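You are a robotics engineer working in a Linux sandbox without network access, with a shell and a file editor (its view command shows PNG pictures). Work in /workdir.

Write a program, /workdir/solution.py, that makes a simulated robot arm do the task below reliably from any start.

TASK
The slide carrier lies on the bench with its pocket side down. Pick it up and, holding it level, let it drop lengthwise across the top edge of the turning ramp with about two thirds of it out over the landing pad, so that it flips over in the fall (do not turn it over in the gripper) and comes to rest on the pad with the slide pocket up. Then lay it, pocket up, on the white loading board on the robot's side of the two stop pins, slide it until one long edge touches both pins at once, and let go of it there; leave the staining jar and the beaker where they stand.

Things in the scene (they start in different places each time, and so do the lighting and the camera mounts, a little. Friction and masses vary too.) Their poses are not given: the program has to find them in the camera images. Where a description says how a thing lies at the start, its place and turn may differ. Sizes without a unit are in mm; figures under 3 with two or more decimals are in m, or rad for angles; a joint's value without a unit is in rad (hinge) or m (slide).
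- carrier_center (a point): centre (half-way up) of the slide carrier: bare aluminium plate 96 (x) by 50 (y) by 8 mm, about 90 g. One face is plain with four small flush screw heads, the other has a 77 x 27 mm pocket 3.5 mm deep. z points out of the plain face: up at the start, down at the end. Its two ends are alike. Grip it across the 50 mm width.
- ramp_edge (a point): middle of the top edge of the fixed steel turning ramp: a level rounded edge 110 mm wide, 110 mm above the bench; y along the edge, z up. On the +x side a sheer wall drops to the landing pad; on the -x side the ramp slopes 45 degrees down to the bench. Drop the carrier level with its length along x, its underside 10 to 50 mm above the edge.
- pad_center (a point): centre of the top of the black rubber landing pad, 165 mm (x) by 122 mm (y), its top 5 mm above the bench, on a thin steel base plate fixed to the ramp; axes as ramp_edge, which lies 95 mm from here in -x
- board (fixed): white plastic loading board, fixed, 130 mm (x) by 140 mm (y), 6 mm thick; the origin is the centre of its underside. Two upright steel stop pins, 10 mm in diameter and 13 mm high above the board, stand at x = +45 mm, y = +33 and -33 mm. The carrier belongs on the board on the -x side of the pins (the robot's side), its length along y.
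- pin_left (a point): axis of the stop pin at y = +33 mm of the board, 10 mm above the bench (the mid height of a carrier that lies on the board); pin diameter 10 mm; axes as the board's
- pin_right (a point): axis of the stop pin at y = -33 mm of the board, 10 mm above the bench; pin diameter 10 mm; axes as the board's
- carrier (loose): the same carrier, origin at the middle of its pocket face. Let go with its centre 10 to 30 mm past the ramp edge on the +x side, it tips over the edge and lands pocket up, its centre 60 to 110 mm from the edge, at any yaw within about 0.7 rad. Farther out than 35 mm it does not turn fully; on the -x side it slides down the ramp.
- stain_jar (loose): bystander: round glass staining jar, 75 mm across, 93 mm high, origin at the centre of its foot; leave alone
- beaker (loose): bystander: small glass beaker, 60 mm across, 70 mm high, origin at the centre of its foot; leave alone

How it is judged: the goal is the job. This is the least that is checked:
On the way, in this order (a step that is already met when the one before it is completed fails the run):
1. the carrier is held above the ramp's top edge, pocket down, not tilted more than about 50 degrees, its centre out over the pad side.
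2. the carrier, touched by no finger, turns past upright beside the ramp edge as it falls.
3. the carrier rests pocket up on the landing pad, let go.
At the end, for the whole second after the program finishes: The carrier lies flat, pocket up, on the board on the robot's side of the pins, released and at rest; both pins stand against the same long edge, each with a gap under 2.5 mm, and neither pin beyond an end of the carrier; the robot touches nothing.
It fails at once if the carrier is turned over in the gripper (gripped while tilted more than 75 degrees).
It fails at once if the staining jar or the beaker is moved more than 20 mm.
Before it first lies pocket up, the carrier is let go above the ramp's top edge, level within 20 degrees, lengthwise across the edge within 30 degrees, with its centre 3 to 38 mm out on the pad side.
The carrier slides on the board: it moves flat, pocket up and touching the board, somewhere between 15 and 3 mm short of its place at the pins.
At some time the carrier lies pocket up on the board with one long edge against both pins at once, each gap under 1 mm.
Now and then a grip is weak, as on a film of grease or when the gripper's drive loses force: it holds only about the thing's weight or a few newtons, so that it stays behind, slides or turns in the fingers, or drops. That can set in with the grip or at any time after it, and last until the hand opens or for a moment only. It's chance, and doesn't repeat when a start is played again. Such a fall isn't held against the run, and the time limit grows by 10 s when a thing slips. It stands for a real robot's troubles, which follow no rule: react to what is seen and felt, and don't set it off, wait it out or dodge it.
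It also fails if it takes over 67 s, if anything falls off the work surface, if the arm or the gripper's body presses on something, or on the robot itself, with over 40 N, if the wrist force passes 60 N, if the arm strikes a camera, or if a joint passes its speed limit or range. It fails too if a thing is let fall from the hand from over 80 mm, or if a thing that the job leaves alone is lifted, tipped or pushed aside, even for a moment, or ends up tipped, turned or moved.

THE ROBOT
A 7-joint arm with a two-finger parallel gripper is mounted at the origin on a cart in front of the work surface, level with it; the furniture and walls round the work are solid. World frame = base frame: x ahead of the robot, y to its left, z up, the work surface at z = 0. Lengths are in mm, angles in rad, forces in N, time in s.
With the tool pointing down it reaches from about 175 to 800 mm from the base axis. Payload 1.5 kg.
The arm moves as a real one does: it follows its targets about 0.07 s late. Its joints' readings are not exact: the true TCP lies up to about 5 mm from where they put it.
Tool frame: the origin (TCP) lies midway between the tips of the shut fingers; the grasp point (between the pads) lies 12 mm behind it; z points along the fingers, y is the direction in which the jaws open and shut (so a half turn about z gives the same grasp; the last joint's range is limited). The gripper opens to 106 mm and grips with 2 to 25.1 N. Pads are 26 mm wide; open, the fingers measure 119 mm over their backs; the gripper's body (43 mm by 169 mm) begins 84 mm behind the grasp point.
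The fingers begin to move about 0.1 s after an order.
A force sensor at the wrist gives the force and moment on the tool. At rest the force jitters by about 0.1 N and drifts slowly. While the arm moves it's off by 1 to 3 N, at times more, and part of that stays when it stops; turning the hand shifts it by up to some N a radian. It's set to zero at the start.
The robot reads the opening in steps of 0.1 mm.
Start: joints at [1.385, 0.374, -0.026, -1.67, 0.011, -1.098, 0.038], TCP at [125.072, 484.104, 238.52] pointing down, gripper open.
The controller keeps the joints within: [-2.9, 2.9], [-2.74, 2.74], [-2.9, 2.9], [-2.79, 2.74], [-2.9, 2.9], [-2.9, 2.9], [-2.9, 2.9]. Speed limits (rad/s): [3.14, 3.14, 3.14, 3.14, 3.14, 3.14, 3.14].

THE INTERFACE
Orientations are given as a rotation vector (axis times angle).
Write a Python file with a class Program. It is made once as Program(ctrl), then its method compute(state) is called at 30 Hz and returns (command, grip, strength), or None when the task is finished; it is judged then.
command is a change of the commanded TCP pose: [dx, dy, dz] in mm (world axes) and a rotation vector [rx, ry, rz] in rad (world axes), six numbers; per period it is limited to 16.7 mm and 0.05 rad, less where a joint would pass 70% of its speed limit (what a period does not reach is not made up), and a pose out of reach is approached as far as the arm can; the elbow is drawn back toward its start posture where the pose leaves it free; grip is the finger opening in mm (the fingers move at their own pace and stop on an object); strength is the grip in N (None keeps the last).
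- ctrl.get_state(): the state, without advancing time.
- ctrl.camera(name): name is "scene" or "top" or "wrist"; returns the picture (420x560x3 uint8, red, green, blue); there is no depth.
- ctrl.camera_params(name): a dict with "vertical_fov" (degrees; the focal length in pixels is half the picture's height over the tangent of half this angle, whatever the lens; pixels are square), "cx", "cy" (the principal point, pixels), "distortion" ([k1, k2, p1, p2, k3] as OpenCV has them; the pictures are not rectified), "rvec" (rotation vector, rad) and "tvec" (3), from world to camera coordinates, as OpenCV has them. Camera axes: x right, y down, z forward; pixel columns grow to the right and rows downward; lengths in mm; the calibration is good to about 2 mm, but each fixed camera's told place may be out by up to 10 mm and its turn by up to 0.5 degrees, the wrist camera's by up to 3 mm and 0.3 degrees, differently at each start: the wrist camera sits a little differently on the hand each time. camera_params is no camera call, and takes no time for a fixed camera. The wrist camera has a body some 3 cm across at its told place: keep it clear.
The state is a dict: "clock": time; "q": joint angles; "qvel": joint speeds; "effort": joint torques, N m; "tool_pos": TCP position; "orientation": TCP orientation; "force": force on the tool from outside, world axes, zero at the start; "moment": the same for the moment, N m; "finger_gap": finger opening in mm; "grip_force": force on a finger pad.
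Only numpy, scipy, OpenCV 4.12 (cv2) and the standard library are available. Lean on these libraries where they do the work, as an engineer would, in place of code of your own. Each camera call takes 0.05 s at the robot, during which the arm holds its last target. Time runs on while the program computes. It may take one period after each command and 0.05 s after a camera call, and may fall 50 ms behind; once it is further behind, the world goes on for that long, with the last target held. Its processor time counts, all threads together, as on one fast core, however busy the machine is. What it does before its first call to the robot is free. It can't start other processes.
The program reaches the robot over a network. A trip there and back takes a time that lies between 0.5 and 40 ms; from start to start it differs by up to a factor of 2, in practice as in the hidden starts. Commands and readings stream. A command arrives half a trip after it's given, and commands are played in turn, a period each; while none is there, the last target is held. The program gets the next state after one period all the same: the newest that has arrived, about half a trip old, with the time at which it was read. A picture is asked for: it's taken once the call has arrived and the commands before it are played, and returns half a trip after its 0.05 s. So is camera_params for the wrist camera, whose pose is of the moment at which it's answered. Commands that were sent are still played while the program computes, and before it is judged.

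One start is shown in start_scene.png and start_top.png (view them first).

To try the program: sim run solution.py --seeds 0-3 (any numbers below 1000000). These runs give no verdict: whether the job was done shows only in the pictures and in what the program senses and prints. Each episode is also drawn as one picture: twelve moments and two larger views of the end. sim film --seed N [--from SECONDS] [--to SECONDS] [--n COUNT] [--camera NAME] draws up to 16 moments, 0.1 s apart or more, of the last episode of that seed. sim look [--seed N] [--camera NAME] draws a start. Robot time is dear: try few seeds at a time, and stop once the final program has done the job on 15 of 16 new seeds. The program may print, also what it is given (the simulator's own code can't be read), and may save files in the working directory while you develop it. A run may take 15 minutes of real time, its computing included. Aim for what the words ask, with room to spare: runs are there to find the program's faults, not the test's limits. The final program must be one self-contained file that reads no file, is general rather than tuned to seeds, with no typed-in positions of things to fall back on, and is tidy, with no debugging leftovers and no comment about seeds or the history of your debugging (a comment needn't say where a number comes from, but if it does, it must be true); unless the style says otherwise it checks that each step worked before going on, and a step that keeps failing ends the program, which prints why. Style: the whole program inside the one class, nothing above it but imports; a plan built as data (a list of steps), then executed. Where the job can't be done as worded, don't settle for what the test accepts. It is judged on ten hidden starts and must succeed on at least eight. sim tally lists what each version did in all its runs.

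```bash
cd /workdir; ls -la; sim --help; sim run --help; sim film --help; sim look --help; nproc
```

View /workdir/start_scene.png

View /workdir/start_top.png

```text
total 768
drwxr-xr-x  3 agent agent   4096 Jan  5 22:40 .
drwxr-xr-x 23 root  root    4096 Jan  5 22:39 ..
drwxr-xr-x  2 agent agent   4096 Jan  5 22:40 pics
-rw-r--r--  1 agent agent 405431 Jan  1  1970 start_scene.png
-rw-r--r--  1 agent agent 364995 Jan  1  1970 start_top.png
usage: sim [-h] {run,look,film,tally} ...

positional arguments:
  {run,look,film,tally}

options:
  -h, --help            show this help message and exit
usage: sim run [-h] [--seeds SEEDS] [--film] program

positional arguments:
  program

options:
  -h, --help     show this help message and exit
  --seeds SEEDS
  --film
usage: sim film [-h] [--seed SEED] [--from START] [--to STOP] [--n N]
                [--camera CAMERA]

options:
  -h, --help       show this help message and exit
  --seed SEED
  --from START
  --to STOP
  --n N
  --camera CAMERA
usage: sim look [-h] [--seed SEED] [--camera CAMERA]

options:
  -h, --help       show this help message and exit
  --seed SEED
  --camera CAMERA
4
```

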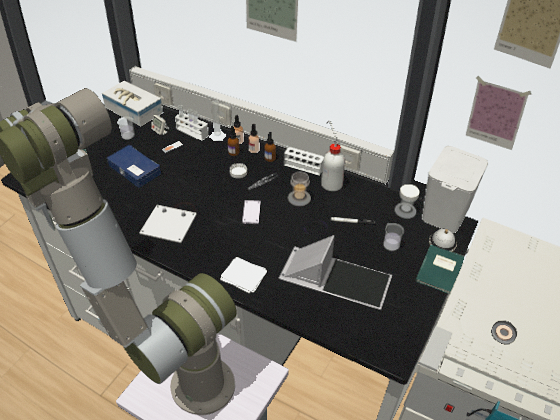

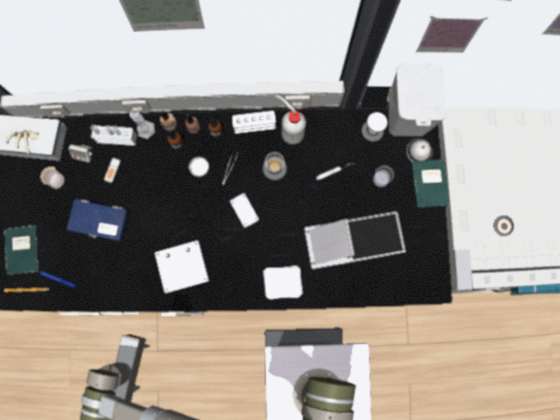

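```bash
cd /workdir; for s in 1 2 3 4 5 6; do sim look --seed $s --camera top; done; sim look --seed 1 --camera wrist; sim look --seed 1 --camera scene; ls pics; sim tally; python3 -c "import cv2,scipy;print(cv2.__version__,scipy.__version__)"
```

```text
picture: /workdir/pics/look_1.png
picture: /workdir/pics/look_2.png
picture: /workdir/pics/look_3.png
picture: /workdir/pics/look_4.png
picture: /workdir/pics/look_5.png
picture: /workdir/pics/look_6.png
picture: /workdir/pics/look_7.png
picture: /workdir/pics/look_8.png
look_1.png
look_2.png
look_3.png
look_4.png
look_5.png
look_6.png
look_7.png
look_8.png
no runs yet
4.12.0 1.16.1
```

```bash
cd /workdir; python3 -c "
import cv2,numpy as np
im=[cv2.imread(f'pics/look_{i}.png') for i in range(1,9)]
print([i.shape for i in im])
im=[cv2.resize(i,(560,420)) for i in im]
cv2.imwrite('m.png',np.vstack([np.hstack(im[0:3]),np.hstack(im[3:6]),np.hstack(im[6:8]+[im[0]*0])]))"
```

View /workdir/m.png

```text
[(420, 560, 3), (420, 560, 3), (420, 560, 3), (420, 560, 3), (420, 560, 3), (420, 560, 3), (420, 560, 3), (420, 560, 3)]
```

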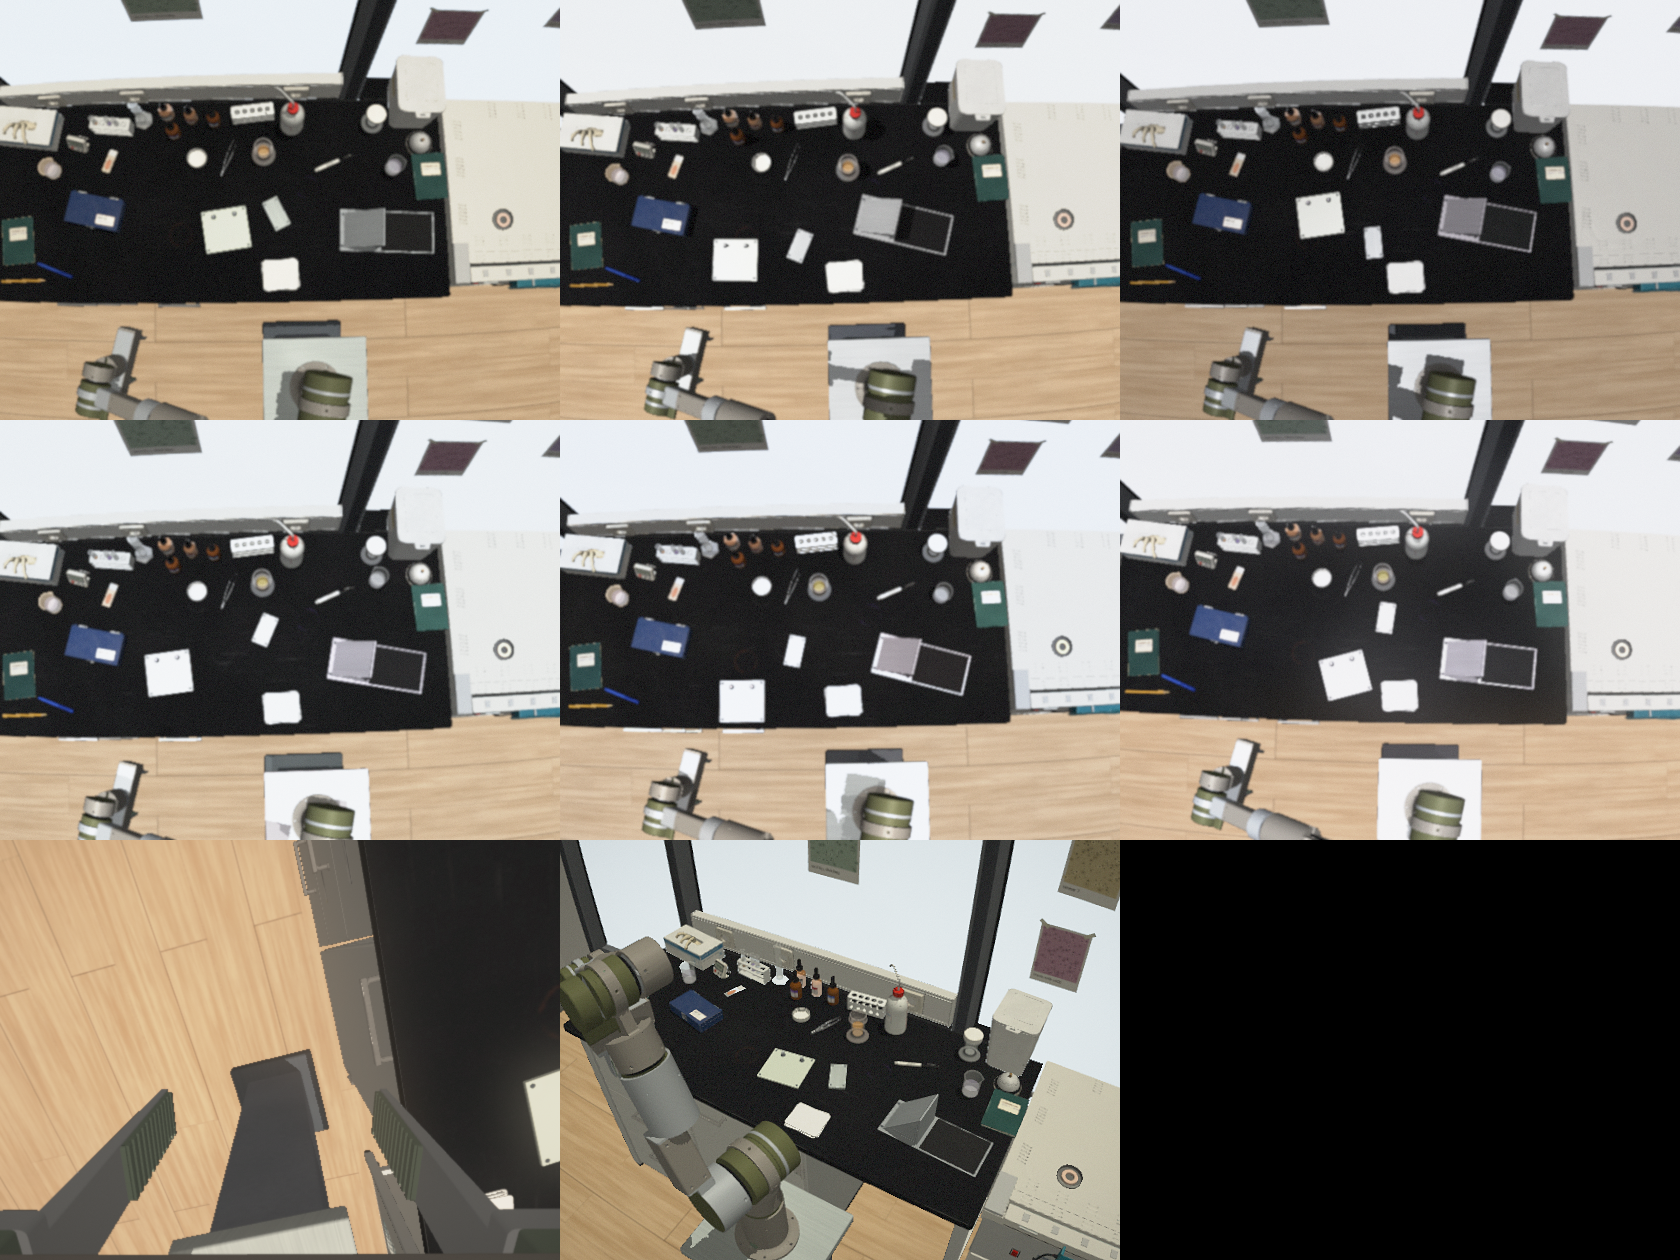

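```bash
cd /workdir; mkdir -p d; cat > probe0.py <<'E'
import numpy as np, pickle, time
class Program:
    def __init__(s,c):
        s.c=c
    def compute(s,st):
        o={'st':st}
        for n in('top','scene','wrist'):
            o[n]=(s.c.camera(n),s.c.camera_params(n)); print(n,o[n][1])
        print(st)
        pickle.dump(o,open('/workdir/d/p0_%d.pkl'%(time.time()*1000),'wb'))
        return None
E
sim run probe0.py --seeds 0-7 | cut -c1-900 | head -30; ls d
```

```text
seed 0: ran (1.52 s)
  peaks (forces smoothed over 0.04 s; joint_speed as a share of its limit): {'wrist_N': 0.09, 'joint_speed': 0.0}
  printed:
    top {'vertical_fov': 43.40215135426628, 'cx': 278.2861355049852, 'cy': 209.0454252214626, 'distortion': array([-0.19601883,  0.        ,  0.        ,  0.        ,  0.        ]), 'rvec': array([ 2.12370615, -2.1239015 ,  0.20179813]), 'tvec': array([ 126.07514621,  572.41343103, 1559.16818694])}
    scene {'vertical_fov': 41.47325664413184, 'cx': 279.23988370364697, 'cy': 208.02593385494222, 'distortion': array([-0.19221347,  0.        ,  0.        ,  0.        ,  0.        ]), 'rvec': array([ 2.05679696, -1.23461343,  0.48564585]), 'tvec': array([-170.15057737,  427.83722813, 1338.24786279])}
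    wrist {'vertical_fov': 67.50281059588075, 'cx': 278.6206640427459, 'cy': 210.43875807268088, 'distortion': array([-0.00226572,  0.        ,  0.        ,  0.        ,  0.        ]), 'rvec': array([-2.83141367,  0.35890386,  0.05479593]), 'tvec': array([-3.09830801e-01,  4.41336821e+02,  5.40927522e+02])}
    {'clock': 0.0, 'q': array([ 1.3853598 ,  0.37382165, -0.02525306, -1.66968787,  0.0127021 ,
           -1.09843107,  0.0378102 ]), 'qvel': array([-0.00337555, -0.00039973, -0.00305129,  0.00070952, -0.00074445,
            0.00134458, -0.00017221]), 'effort': array([ -0.1347681 , -26.01976697,  -1.61046796,  10.55020457,
            -0.64981836,   0.05278176,   0.05617799]), 'tool_pos': array([124.01084395, 484.34594927, 238.34671864]), 'orientation': array([-2.48235452e+00, -1.92310568e+00,  2.36872333e-03]), 'force': array([0., 0., 0.]), 'moment': array([-0.00137955, -0.00089234, -0.00207506]), 'grip_force': 0.0, 'finger_gap': 105.97800000000001}
seed 1: ran (1.48 s)
  peaks (forces smoothed over 0.04 s; joint_speed as a share of its limit): {'wrist_N': 0.09, 'joint_speed': 0.0}
  printed:
    top {'vertical_fov': 43.40215135426628, 'cx': 278.2861355049852, 'cy': 209.0454252214626, 'distortion': array([-0.19601883,  0.        ,  0.        ,  0.        ,  0.        ]), 'rvec': array([ 2.11398446, -2.15449787,  0.17999032]), 'tvec': array([ 126.11678431,  532.18491611, 1563.75397862])}
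    scene {'vertical_fov': 41.47325664413184, 'cx': 279.23988370364697, 'cy': 208.02593385494222, 'distortion': array([-0.19221347,  0.        ,  0.        ,  0.        ,  0.        ]), 'rvec': array([ 2.06987911, -1.20034579,  0.50633058]), 'tvec': array([-176.80663281,  452.58332869, 1314.59138613])}
    wrist {'vertical_fov': 67.50281059588075, 'cx': 278.6206640427459, 'cy': 210.43875807268088, 'distortion': array([-0.00226572,  0.        ,  0.        ,  0.        ,  0.        ]), 'rvec': array([-2.83141819,  0.3588659 ,  0.05480763]), 'tvec': array([-3.05471346e-01,  4.41337892e+02,  5.40924250e+02])}
    {'clock': 0.0, 'q': array([ 1.38536458,  0.37382603, -0.02525974, -1.66969263,  0.01270345,
           -1.09841841,  0.03780074]), 'qvel': array([-3.23553573e-03, -4.41393660e-05, -1.22448904e-03,  1.53785251e-03,
           -6.24260788e-04,  6.17775252e-04,  1.02110347e-04]), 'effort': array([ -0.12657088, -25.95877185,  -1.58114537,  10.62281245,
            -0.59548467,   0.07620817,   0.05522298]), 'tool_pos': array([124.01150789, 484.34662337, 238.34321079]), 'orientation': array([-2.48234648e+00, -1.92311405e+00,  2.36299712e-03]), 'force': array([0., 0., 0.]), 'moment': array([ 0.00204769, -0.00468503,  0.00138611]), 'grip_force': 0.0, 'finger_gap': 105.97800000000001}
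seed 2: ran (1.49 s)
  peaks (forces smoothed over 0.04 s; joint_speed as a share of its limit): {'wrist_N': 0.09, 'joint_speed': 0.0}
  printed:
    top {'vertical_fov': 43.40215135426628, 'cx': 278.2861355049852, 'cy': 209.0454252214626, 'distortion': array([-0.19601883,  0.        ,  0.        ,  0.        ,  0.        ]), 'rvec': array([ 2.08847047, -2.15308377,  0.19110287]), 'tvec': array([ 133.04777085,  555.76337836, 1587.51548175])}
    scene {'vertical_fov': 41.47325664413184, 'cx': 279.23988370364697, 'cy': 208.02593385494222, 'distortion': array([-0.19221347,  0.        ,  0.        ,  0.        ,  0.        ]), 'rvec': array([ 2.07849543, -1.19995213,  0.50538691]), 'tvec': array([-181.79724803,  426.81341877, 1342.37928863])}
    wrist {'vertical_fov': 67.50281059588075, 'cx': 278.6206640427459, 'cy': 210.43875807268088, 'distortion': array([-0.00226572,  0.        ,  0.        ,  0.        ,  0.        ]), 'rvec': array([-2.83141819,  0.3588659 ,  0.05480763]), 'tvec': array([-3.09873396e-01,  4.41341767e+02,  5.40923500e+02])}
    {'clock': 0.0, 'q': array([ 1.38537102,  0.3738262 , -0.02525666, -1.66968832,  0.01269825,
           -1.09841457,  0.03780393]), 'qvel': array([-1.82116718e-03,  3.37893472e-04, -1.68448560e-03,  1.14646051e-05,
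           -7.42461669e-04,  1.29212076e-04, -1.93869503e-04]), 'effort': array([-1.35868475e-01, -2.60147584e+01, -1.67230742e+00,  1.05495393e+01,
           -6.33108090e-01,  5.69214174e-02, -9.79787996e-03]), 'tool_pos': array([124.0091175 , 484.35107419, 238.34462707]), 'orientation': array([-2.48233637e+00, -1.92312316e+00,  2.34990101e-03]), 'force': array([0., 0., 0.]), 'moment': array([ 0.0005157 ,  0.00269046, -0.00146533]), 'grip_force': 0.0, 'finger_gap': 105.97800000000001}
p0_1799214354995.pkl
p0_1799214355140.pkl
p0_1799214355300.pkl
p0_1799214355310.pkl
p0_1799214360907.pkl
p0_1799214361425.pkl
p0_1799214361507.pkl
p0_1799214363205.pkl
```

```bash
cd /workdir; cat > u.py <<'E'
import numpy as np,cv2,pickle,glob
from scipy.spatial.transform import Rotation as R
np.set_printoptions(precision=3,suppress=True,linewidth=150)
def K(p):
    f=210/np.tan(np.radians(p['vertical_fov'])/2); return np.array([[f,0,p['cx']],[0,f,p['cy']],[0,0,1]])
def proj(p,P): return cv2.projectPoints(np.asarray(P,float).reshape(-1,3),p['rvec'],p['tvec'],K(p),p['distortion'])[0].reshape(-1,2)
def ortho(im,p,x0,x1,y0,y1,z=0,s=1):
    X,Y=np.meshgrid(np.arange(x1,x0,-s),np.arange(y1,y0,-s),indexing='ij')
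    uv=proj(p,np.stack([X,Y,X*0+z],-1)).reshape(*X.shape,2).astype('f4')
    return cv2.remap(im,uv,None,cv2.INTER_CUBIC)
E
python3 -c "
from u import *
o=[]
for f in sorted(glob.glob('d/p0*')):
    d=pickle.load(open(f,'rb'))
    for n in('top','scene','wrist'):
        p=d[n][1];Rc=R.from_rotvec(p['rvec']).as_matrix();C=-Rc.T@p['tvec'];print(n,C,end=' ')
    Rt=R.from_rotvec(d['st']['orientation']).as_matrix()
    print(Rt.T@(C-d['st']['tool_pos']))
    o.append(ortho(*d['top'],200,800,-500,600,5,1.4))
print(Rt,Rt.T@Rc.T,sep='\n')
cv2.imwrite('m.png',np.vstack([np.hstack(o[i:i+2]) for i in range(0,8,2)])[...,::-1])
"
```

View /workdir/m.png

```text
top [ 270.915  110.158 1658.105] scene [-473.358 -479.771 1245.654] wrist [145.152 558.863 392.407] [  77.389    1.532 -154.088]
top [ 256.13   110.335 1664.032] scene [-484.213 -492.351 1241.101] wrist [145.147 558.868 392.403] [  77.39     1.53  -154.084]
top [ 266.351  119.773 1630.694] scene [-460.364 -475.72  1235.313] wrist [145.142 558.865 392.405] [  77.389    1.521 -154.088]
top [ 271.522  128.953 1638.354] scene [-478.266 -495.274 1236.474] wrist [145.155 558.861 392.409] [  77.389    1.535 -154.089]
top [ 269.362  117.399 1625.544] scene [-467.297 -470.174 1260.547] wrist [145.152 558.861 392.406] [  77.386    1.534 -154.086]
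top [ 251.049   99.133 1660.487] scene [-459.598 -464.032 1261.255] wrist [145.142 558.865 392.405] [  77.389    1.517 -154.084]
top [ 245.038  116.858 1656.727] scene [-469.454 -465.085 1236.077] wrist [145.162 558.863 392.406] [  77.395    1.543 -154.089]
top [ 266.666  126.584 1628.451] scene [-493.267 -485.303 1230.912] wrist [145.142 558.863 392.403] [  77.39     1.52  -154.089]
[[ 0.25   0.968 -0.002]
 [ 0.968 -0.25   0.   ]
 [-0.    -0.002 -1.   ]]
[[ 0.    -0.958 -0.285]
 [ 1.     0.     0.   ]
 [-0.    -0.285  0.958]]
```

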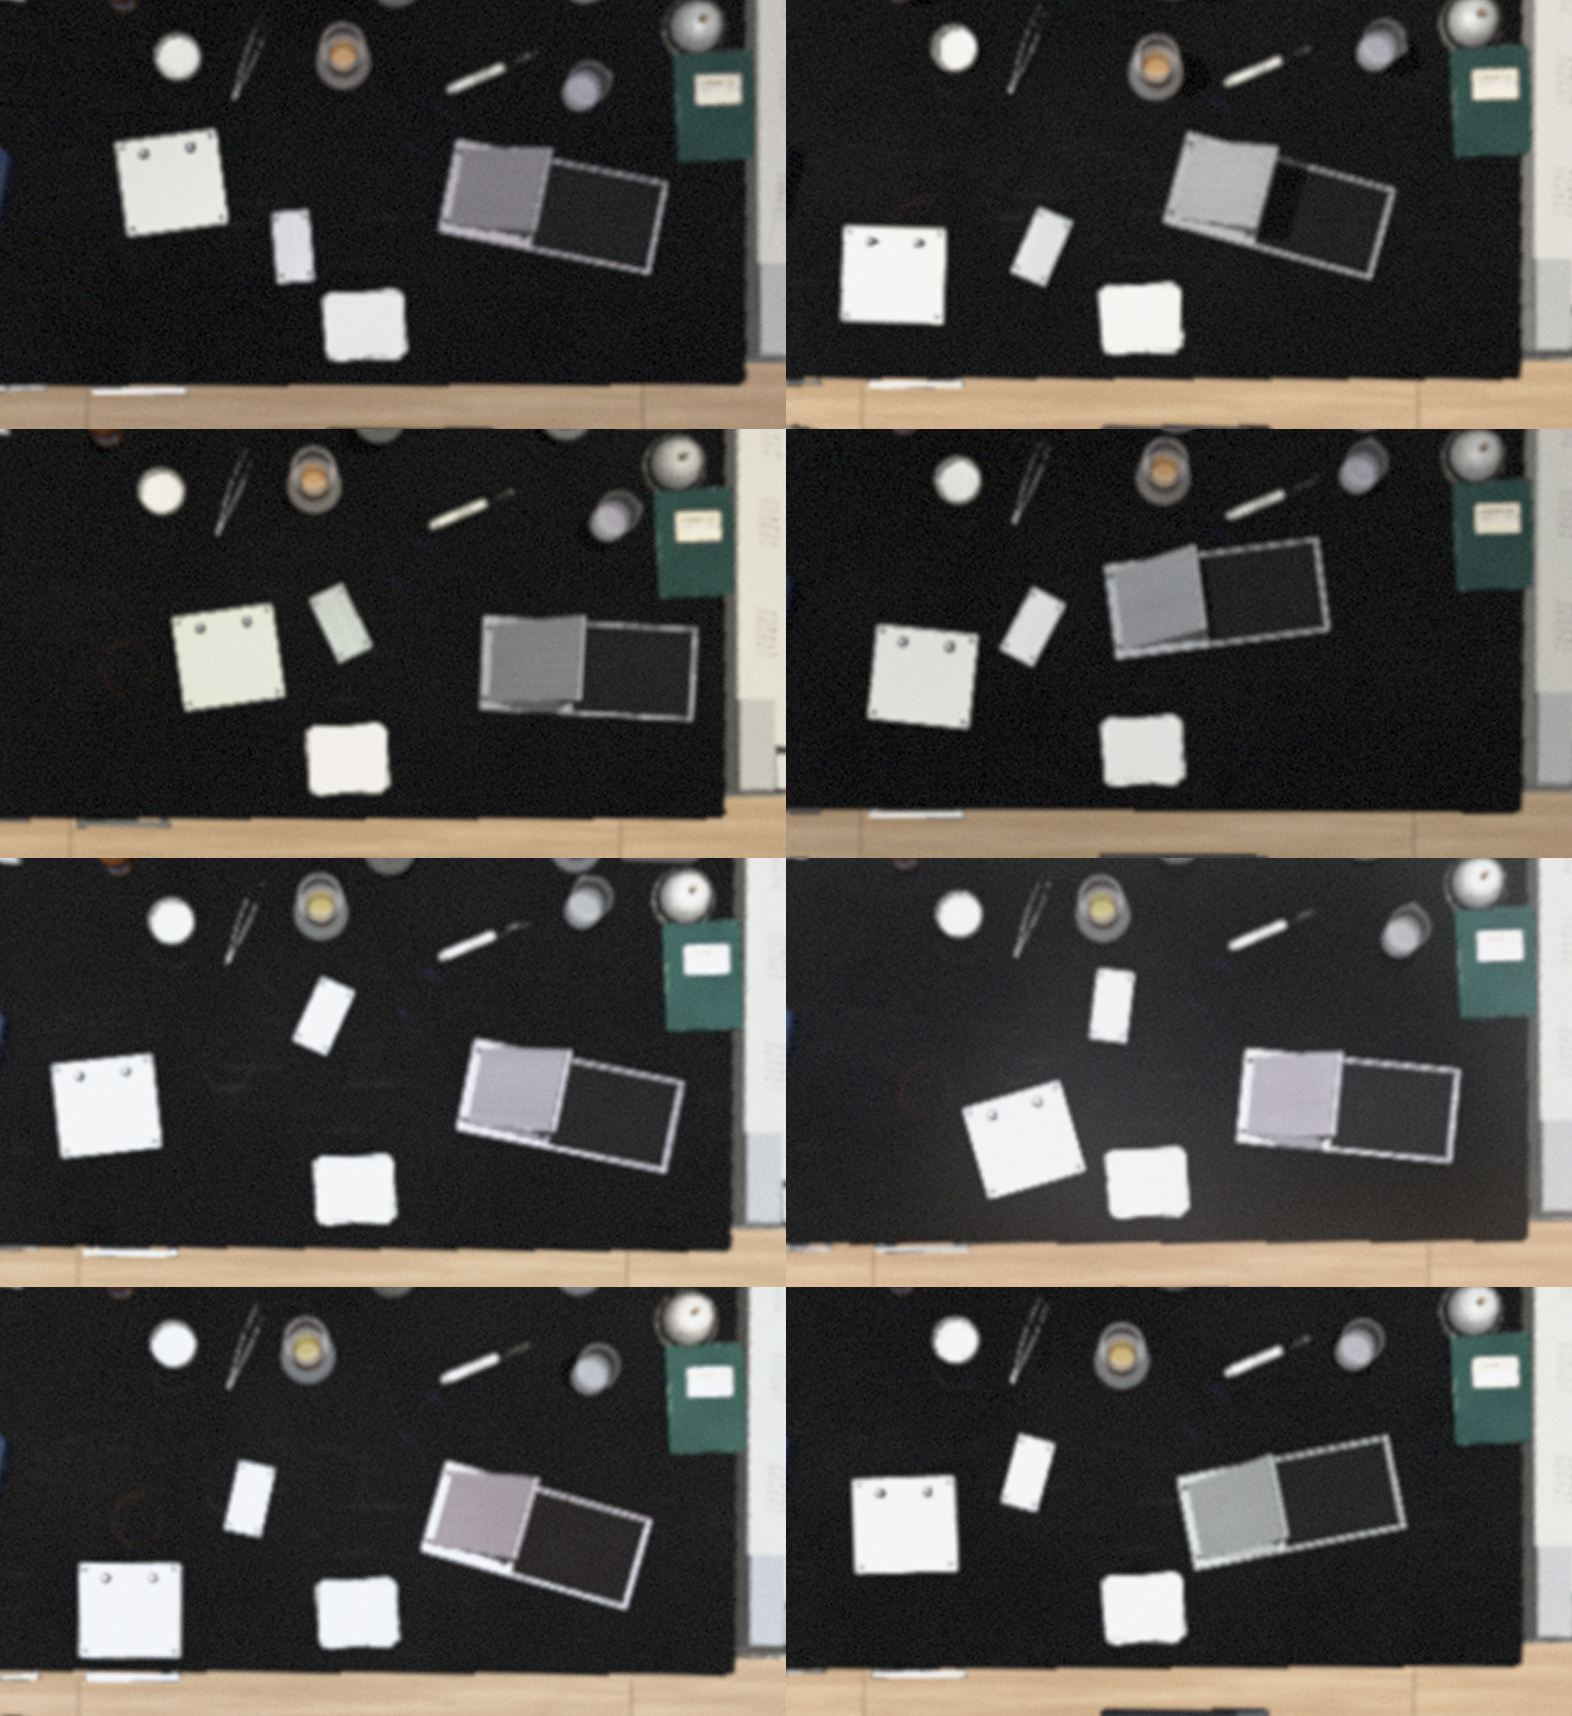

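```bash
cd /workdir; cat >> u.py <<'E'
def back(p,uv,z):
    n=cv2.undistortPoints(np.asarray(uv,float).reshape(-1,1,2),K(p),p['distortion']).reshape(-1,2)
    Rc=R.from_rotvec(p['rvec']).as_matrix();C=-Rc.T@p['tvec'];d=np.c_[n,np.ones(len(n))]@Rc
    return C+d*((z-C[2])/d[:,2:])
def rects(im,p,z):
    g=cv2.GaussianBlur(im.min(2),(0,0),0.7);o=[]
    for t in (40,55,70,90,115,140,170):
        for c in cv2.findContours((g>t).astype('u1'),cv2.RETR_LIST,cv2.CHAIN_APPROX_NONE)[0]:
            if len(c)<40 or cv2.contourArea(c,True)>0: continue
            P=back(p,c,z)[:,:2].astype('f4');(x,y),(a,b),an=cv2.minAreaRect(P)
            if a<b:a,b,an=b,a,an+90
            o.append((x,y,(np.radians(an)+np.pi/2)%np.pi-np.pi/2,a,b,cv2.contourArea(cv2.convexHull(P))/(a*b+1),t))
    return np.array(o)
def best(r,a,b,n=1):
    e=abs(r[:,3]/a-1)+abs(r[:,4]/b-1)+1-r[:,5];i=np.argsort(e)[:n];return np.c_[r[i],e[i]]
E
python3 -c "
from u import *
for f in sorted(glob.glob('d/p0*')):
    d=pickle.load(open(f,'rb'));r=rects(*d['top'],5)
    print(np.vstack([best(r,96,50),best(r,140,130),best(r,300,135,2)]))
"
cat u.py > probe1.py; cat >> probe1.py <<'E'
import time
class Program:
    def __init__(s,c):
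        s.c=c;s.st=c.get_state();s.p=s.st['tool_pos'].copy();s.r=R.from_rotvec(s.st['orientation']);s.g=106;s.gen=s.run();s.log=[];s.pics={}
    def compute(s,st):
        s.st=st;s.log.append((st,s.p.copy()));return next(s.gen,None)
    def to(s,p,r):
        c=np.r_[p-s.p,(r*s.r.inv()).as_rotvec()];s.p=np.array(p);s.r=r;return c,s.g,25
    def wait(s,n):
        for i in range(n): yield s.to(s.p,s.r)
    def mv(s,p,yaw,v=300):
        r=R.from_euler('xz',[np.pi,yaw]);p0,r0=s.p,s.r;d=np.array(p)-p0;w=(r*r0.inv()).as_rotvec()
        n=int(max(np.linalg.norm(d)/v,np.linalg.norm(w)/1.3,.25)*1.57*30)+1
        for i in range(1,n+1):
            a=.5-.5*np.cos(np.pi*i/n);yield s.to(p0+a*d,R.from_rotvec(a*w)*r0)
        yield from s.wait(6)
    def pic(s,n,c='wrist'):
        s.pics[n]=(s.c.camera(c),s.c.camera_params(c),s.st)
        p=s.pics[n][1];C=-R.from_rotvec(p['rvec']).inv().apply(p['tvec'])
        print(n,round(s.st['clock'],2),s.st['tool_pos']-s.p,R.from_rotvec(s.st['orientation']).inv().apply(C-s.st['tool_pos']),s.st['q'],s.st['force'],s.st['finger_gap'],s.st['grip_force'])
        return s.pics[n][:2]
    def run(s):
        r=rects(*s.pic('top','top'),5);c,b,m=best(r,96,50)[0],best(r,140,130)[0],best(r,300,135)[0]
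        yield from s.mv([b[0],b[1],100],0);s.pic('board')
        yield from s.mv([c[0]-15,c[1],70],c[2]);c=best(rects(*s.pic('car'),8),96,50)[0];print(c)
        ya=m[2]%np.pi-np.pi;u=np.array([np.cos(ya),np.sin(ya)]);e=m[:2]-33*u
        yield from s.mv([c[0],c[1],160],ya/2)
        yield from s.mv([*(e+20*u),160],ya);s.pic('ramp')
        yield from s.mv([*(e-40*u),160],ya);s.pic('ramp2')
        s.g=80
        yield from s.mv([c[0],c[1],140],c[2])
        yield from s.mv([c[0],c[1],12],c[2]);s.pic('low')
        f0=s.st['force'][2]
        while s.st['force'][2]-f0<4 and s.p[2]>-8:
            yield s.to(s.p-[0,0,.4],s.r)
        for i in range(6):
            print(s.p[2],s.st['tool_pos'][2],s.st['force']);yield from s.wait(1)
        z=s.st['tool_pos'][2]+1.2
        yield from s.mv([c[0],c[1],z],c[2])
        s.g=30;yield from s.wait(20);s.pic('grip')
        yield from s.mv([c[0],c[1],z+135],c[2]);s.pic('lift')
        yield from s.mv([*(e+20*u),z+135],ya);s.pic('over')
        pickle.dump((s.pics,s.log),open('/workdir/d/p1_%d.pkl'%(time.time()*1000),'wb'))
E
sim run probe1.py --seeds 2-2;sim run probe1.py --seeds 6-6
python3 -c "
from u import *
o=[]
for f in sorted(glob.glob('d/p1*')):
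    d=pickle.load(open(f,'rb'))[0]
    o+=[d[k][0] for k in ('board','car','ramp','ramp2','lift','over')]
cv2.imwrite('m.png',np.vstack([np.hstack(o[i:i+3]) for i in range(0,12,3)])[...,::-1])"
```

View /workdir/m.png

```text
[[ 455.52   190.453    0.08    97.878   49.965    0.935  140.       0.085]
 [ 544.599  360.507   -1.434  141.009  131.851    0.98   140.       0.041]
 [ 516.789 -174.902    1.37   304.61   145.241    0.945   90.       0.147]
 [ 516.426 -174.525    1.373  307.75   147.427    0.948   70.       0.17 ]]
[[455.206 242.757  -0.412  97.285  51.629   0.966 140.      0.08 ]
 [415.838 449.989   1.524 141.542 130.96    0.975 170.      0.044]
 [518.127 -91.377   1.309 305.196 145.957   0.951  90.      0.147]
 [518.483 -91.364   1.307 307.858 150.129   0.947  70.      0.192]]
[[ 529.014  123.345    0.442   96.12    50.334    0.947  140.       0.061]
 [ 481.173  280.672   -1.428  139.683  130.843    0.986  140.       0.023]
 [ 467.905 -222.967    1.517  304.446  139.74     0.972   70.       0.078]
 [ 468.442 -222.816    1.513  304.633  145.013    0.963   55.       0.126]]
[[523.788 255.285  -0.487  97.558  51.239   0.954 140.      0.087]
 [454.335 408.713   1.47  140.77  130.65    0.982 140.      0.029]
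 [569.288  -1.907  -1.437 303.155 143.468   0.955  90.      0.119]
 [568.34   -2.17   -1.438 305.036 146.219   0.955  70.      0.145]]
[[ 579.843  147.482   -0.422   96.055   50.688    0.957  170.       0.057]
 [ 453.681  451.369   -1.465  140.857  129.54     0.983  170.       0.026]
 [ 458.    -198.509    1.367  301.739  141.133    0.959  115.       0.092]
 [ 457.553 -198.272    1.368  305.219  143.175    0.965   90.       0.113]]
[[ 594.171  144.35    -0.123   97.588   50.401    0.948  170.       0.077]
 [ 406.024  267.245   -1.282  140.589  131.048    0.988  170.       0.025]
 [ 456.412 -186.828    1.473  305.898  140.57     0.973  115.       0.088]
 [ 457.497 -186.26     1.478  309.072  145.142    0.965   90.       0.141]]
[[ 504.033  250.906   -0.223   96.639   50.163    0.965  170.       0.044]
 [ 348.461  419.272    1.569  137.511  128.916    0.984  170.       0.042]
 [ 456.824 -150.759    1.297  301.078  138.791    0.962  140.       0.07 ]
 [ 457.653 -151.254    1.295  303.032  143.147    0.957  115.       0.114]]
[[ 540.522  262.108   -0.269   97.059   50.607    0.959  170.       0.064]
 [ 467.897  433.736   -1.543  141.87   130.338    0.98   170.       0.036]
 [ 500.783 -106.077   -1.371  302.862  137.299    0.976  115.       0.05 ]
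 [ 500.479 -106.302   -1.368  305.503  139.399    0.979   90.       0.072]]
seed 2: ran (16.63 s)
  peaks (forces smoothed over 0.04 s; joint_speed as a share of its limit): {'wrist_N': 6.34, 'joint_speed': 0.36}
  printed:
    top 0.0 [0. 0. 0.] [ -329.552   218.419 -1426.05 ] [ 1.385  0.374 -0.025 -1.67   0.013 -1.098  0.038] [0. 0. 0.] 105.97800000000001 0.0
    board 1.96 [ 0.959  0.942 -0.346] [  77.342    1.597 -154.68 ] [ 0.965  0.782 -0.174 -1.412  0.149 -0.961  0.755] [-0.743  0.     0.167] 105.97800000000001 0.0
    car 3.36 [0.986 1.073 0.38 ] [  77.498    1.804 -154.021] [ 0.699  0.665 -0.214 -1.776  0.198 -0.722  0.791] [-0.419 -0.104  0.241] 105.97800000000001 0.0
    [444.941 235.617  -0.41   97.203  51.11    0.99   90.      0.045]
    ramp 6.17 [1.904 0.578 0.234] [  77.627    1.744 -154.179] [ 0.104  0.603 -0.316 -1.602  0.215 -0.973  1.55 ] [-0.387  0.374  0.298] 105.97800000000001 0.0
    ramp2 6.84 [ 1.112 -1.29   0.205] [  77.158    1.454 -154.232] [ 0.169  0.597 -0.25  -1.59   0.167 -0.977  1.7  ] [ 0.015 -0.142  0.384] 105.97800000000001 0.0
    low 9.74 [ 1.263 -0.12  -0.212] [  77.216    1.724 -154.141] [ 0.498  0.7    0.051 -1.883 -0.065 -0.562  1.001] [-0.091 -0.347 -0.284] 79.968 0.0
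    0.3999999999999939 1.4073991187892025 [-0.991 -0.485  3.759]
    0.3999999999999939 1.4519233817546078 [-0.668 -0.599  1.5  ]
    0.3999999999999939 1.4176555814148384 [-1.978 -1.076  4.92 ]
    0.3999999999999939 1.395817645417588 [-2.34  -0.795  5.825]
    0.3999999999999939 1.3875529160839224 [-2.333 -0.913  7.191]
    0.3999999999999939 1.3870468079715172 [-2.21  -0.871  6.705]
    grip 12.25 [ 1.284 -0.091  0.657] [  77.332    1.559 -153.876] [ 0.534  0.728 -0.001 -1.867 -0.002 -0.547  0.946] [-0.197 -0.289 -0.853] 49.674 24.99922715127468
    lift 13.26 [ 0.518 -0.524  0.332] [  77.463    1.494 -153.831] [ 0.543  0.501 -0.013 -1.787  0.006 -0.856  0.938] [-0.395  0.675 -0.624] 49.674 24.999507442116737
    over 15.27 [ 1.843  0.613 -0.008] [  77.624    1.643 -154.366] [ 0.07   0.615 -0.262 -1.638  0.19  -0.916  1.57 ] [-0.666  0.428 -0.765] 49.674 24.99972738325596
seed 2 drawn, picture: /workdir/pics/film_9_2.png
1 run
seed 6: ran (17.69 s)
  peaks (forces smoothed over 0.04 s; joint_speed as a share of its limit): {'wrist_N': 8.54, 'joint_speed': 0.37}
  printed:
    top 0.0 [0. 0. 0.] [ -341.659   216.305 -1422.494] [ 1.385  0.374 -0.025 -1.67   0.013 -1.098  0.038] [0. 0. 0.] 105.97800000000001 0.0
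    board 2.26 [1.479 1.02  0.077] [  77.298    1.749 -154.245] [ 0.813  0.605 -0.259 -1.795  0.209 -0.769  0.447] [ 0.065 -0.479  0.013] 105.97800000000001 0.0
    car 3.66 [ 0.616  1.125 -0.593] [  77.749    1.342 -154.901] [ 0.36   0.78  -0.122 -1.503  0.111 -0.867  0.322] [-0.199 -0.815 -0.245] 105.97800000000001 0.0
    [594.034 143.302  -0.122  96.111  50.608   0.991 170.      0.022]
    ramp 6.83 [1.425 0.414 0.316] [  77.494    1.596 -154.069] [-0.101  0.53  -0.3   -1.723  0.189 -0.919  1.19 ] [-0.418 -1.107  0.097] 105.97800000000001 0.0
    ramp2 7.49 [ 0.752 -0.887  0.377] [  77.153    1.364 -153.841] [-0.006  0.494 -0.257 -1.771  0.153 -0.899  1.34 ] [-0.627 -1.714 -0.037] 105.97800000000001 0.0
    low 10.56 [ 0.824 -0.393 -0.22 ] [  76.966    1.547 -153.792] [ 0.192  0.827  0.134 -1.562 -0.146 -0.763  0.511] [ 0.411 -0.859  0.316] 79.968 0.0
    -0.40000000000000613 1.5348377462256497 [-0.854 -0.3    6.148]
    -0.40000000000000613 1.520415246158936 [-1.45  -0.139  7.562]
    -0.40000000000000613 1.5040841667637532 [-1.895 -0.207  8.419]
    -0.40000000000000613 1.507321322380564 [-1.88  -0.278  8.505]
    -0.40000000000000613 1.5069420937837923 [-1.892 -0.242  8.537]
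    -0.40000000000000613 1.510229125416814 [-1.984 -0.323  8.396]
    grip 13.13 [ 1.2   -0.171  0.674] [  77.431    1.499 -154.175] [ 0.23   0.852  0.075 -1.544 -0.085 -0.749  0.464] [ 0.568 -0.73  -0.981] 49.674 24.999227710068226
    lift 14.14 [ 0.712 -0.069  0.438] [  77.311    1.516 -153.918] [ 0.228  0.667  0.079 -1.467 -0.06  -1.011  0.444] [ 0.274 -0.689 -0.649] 49.674 24.99961718916893
    over 16.32 [ 1.348  0.511 -0.225] [  77.625    1.613 -154.287] [-0.115  0.557 -0.281 -1.749  0.194 -0.865  1.186] [-0.411 -1.449 -1.152] 49.674 24.99954119324684
seed 6 drawn, picture: /workdir/pics/film_10_6.png
1 run
```

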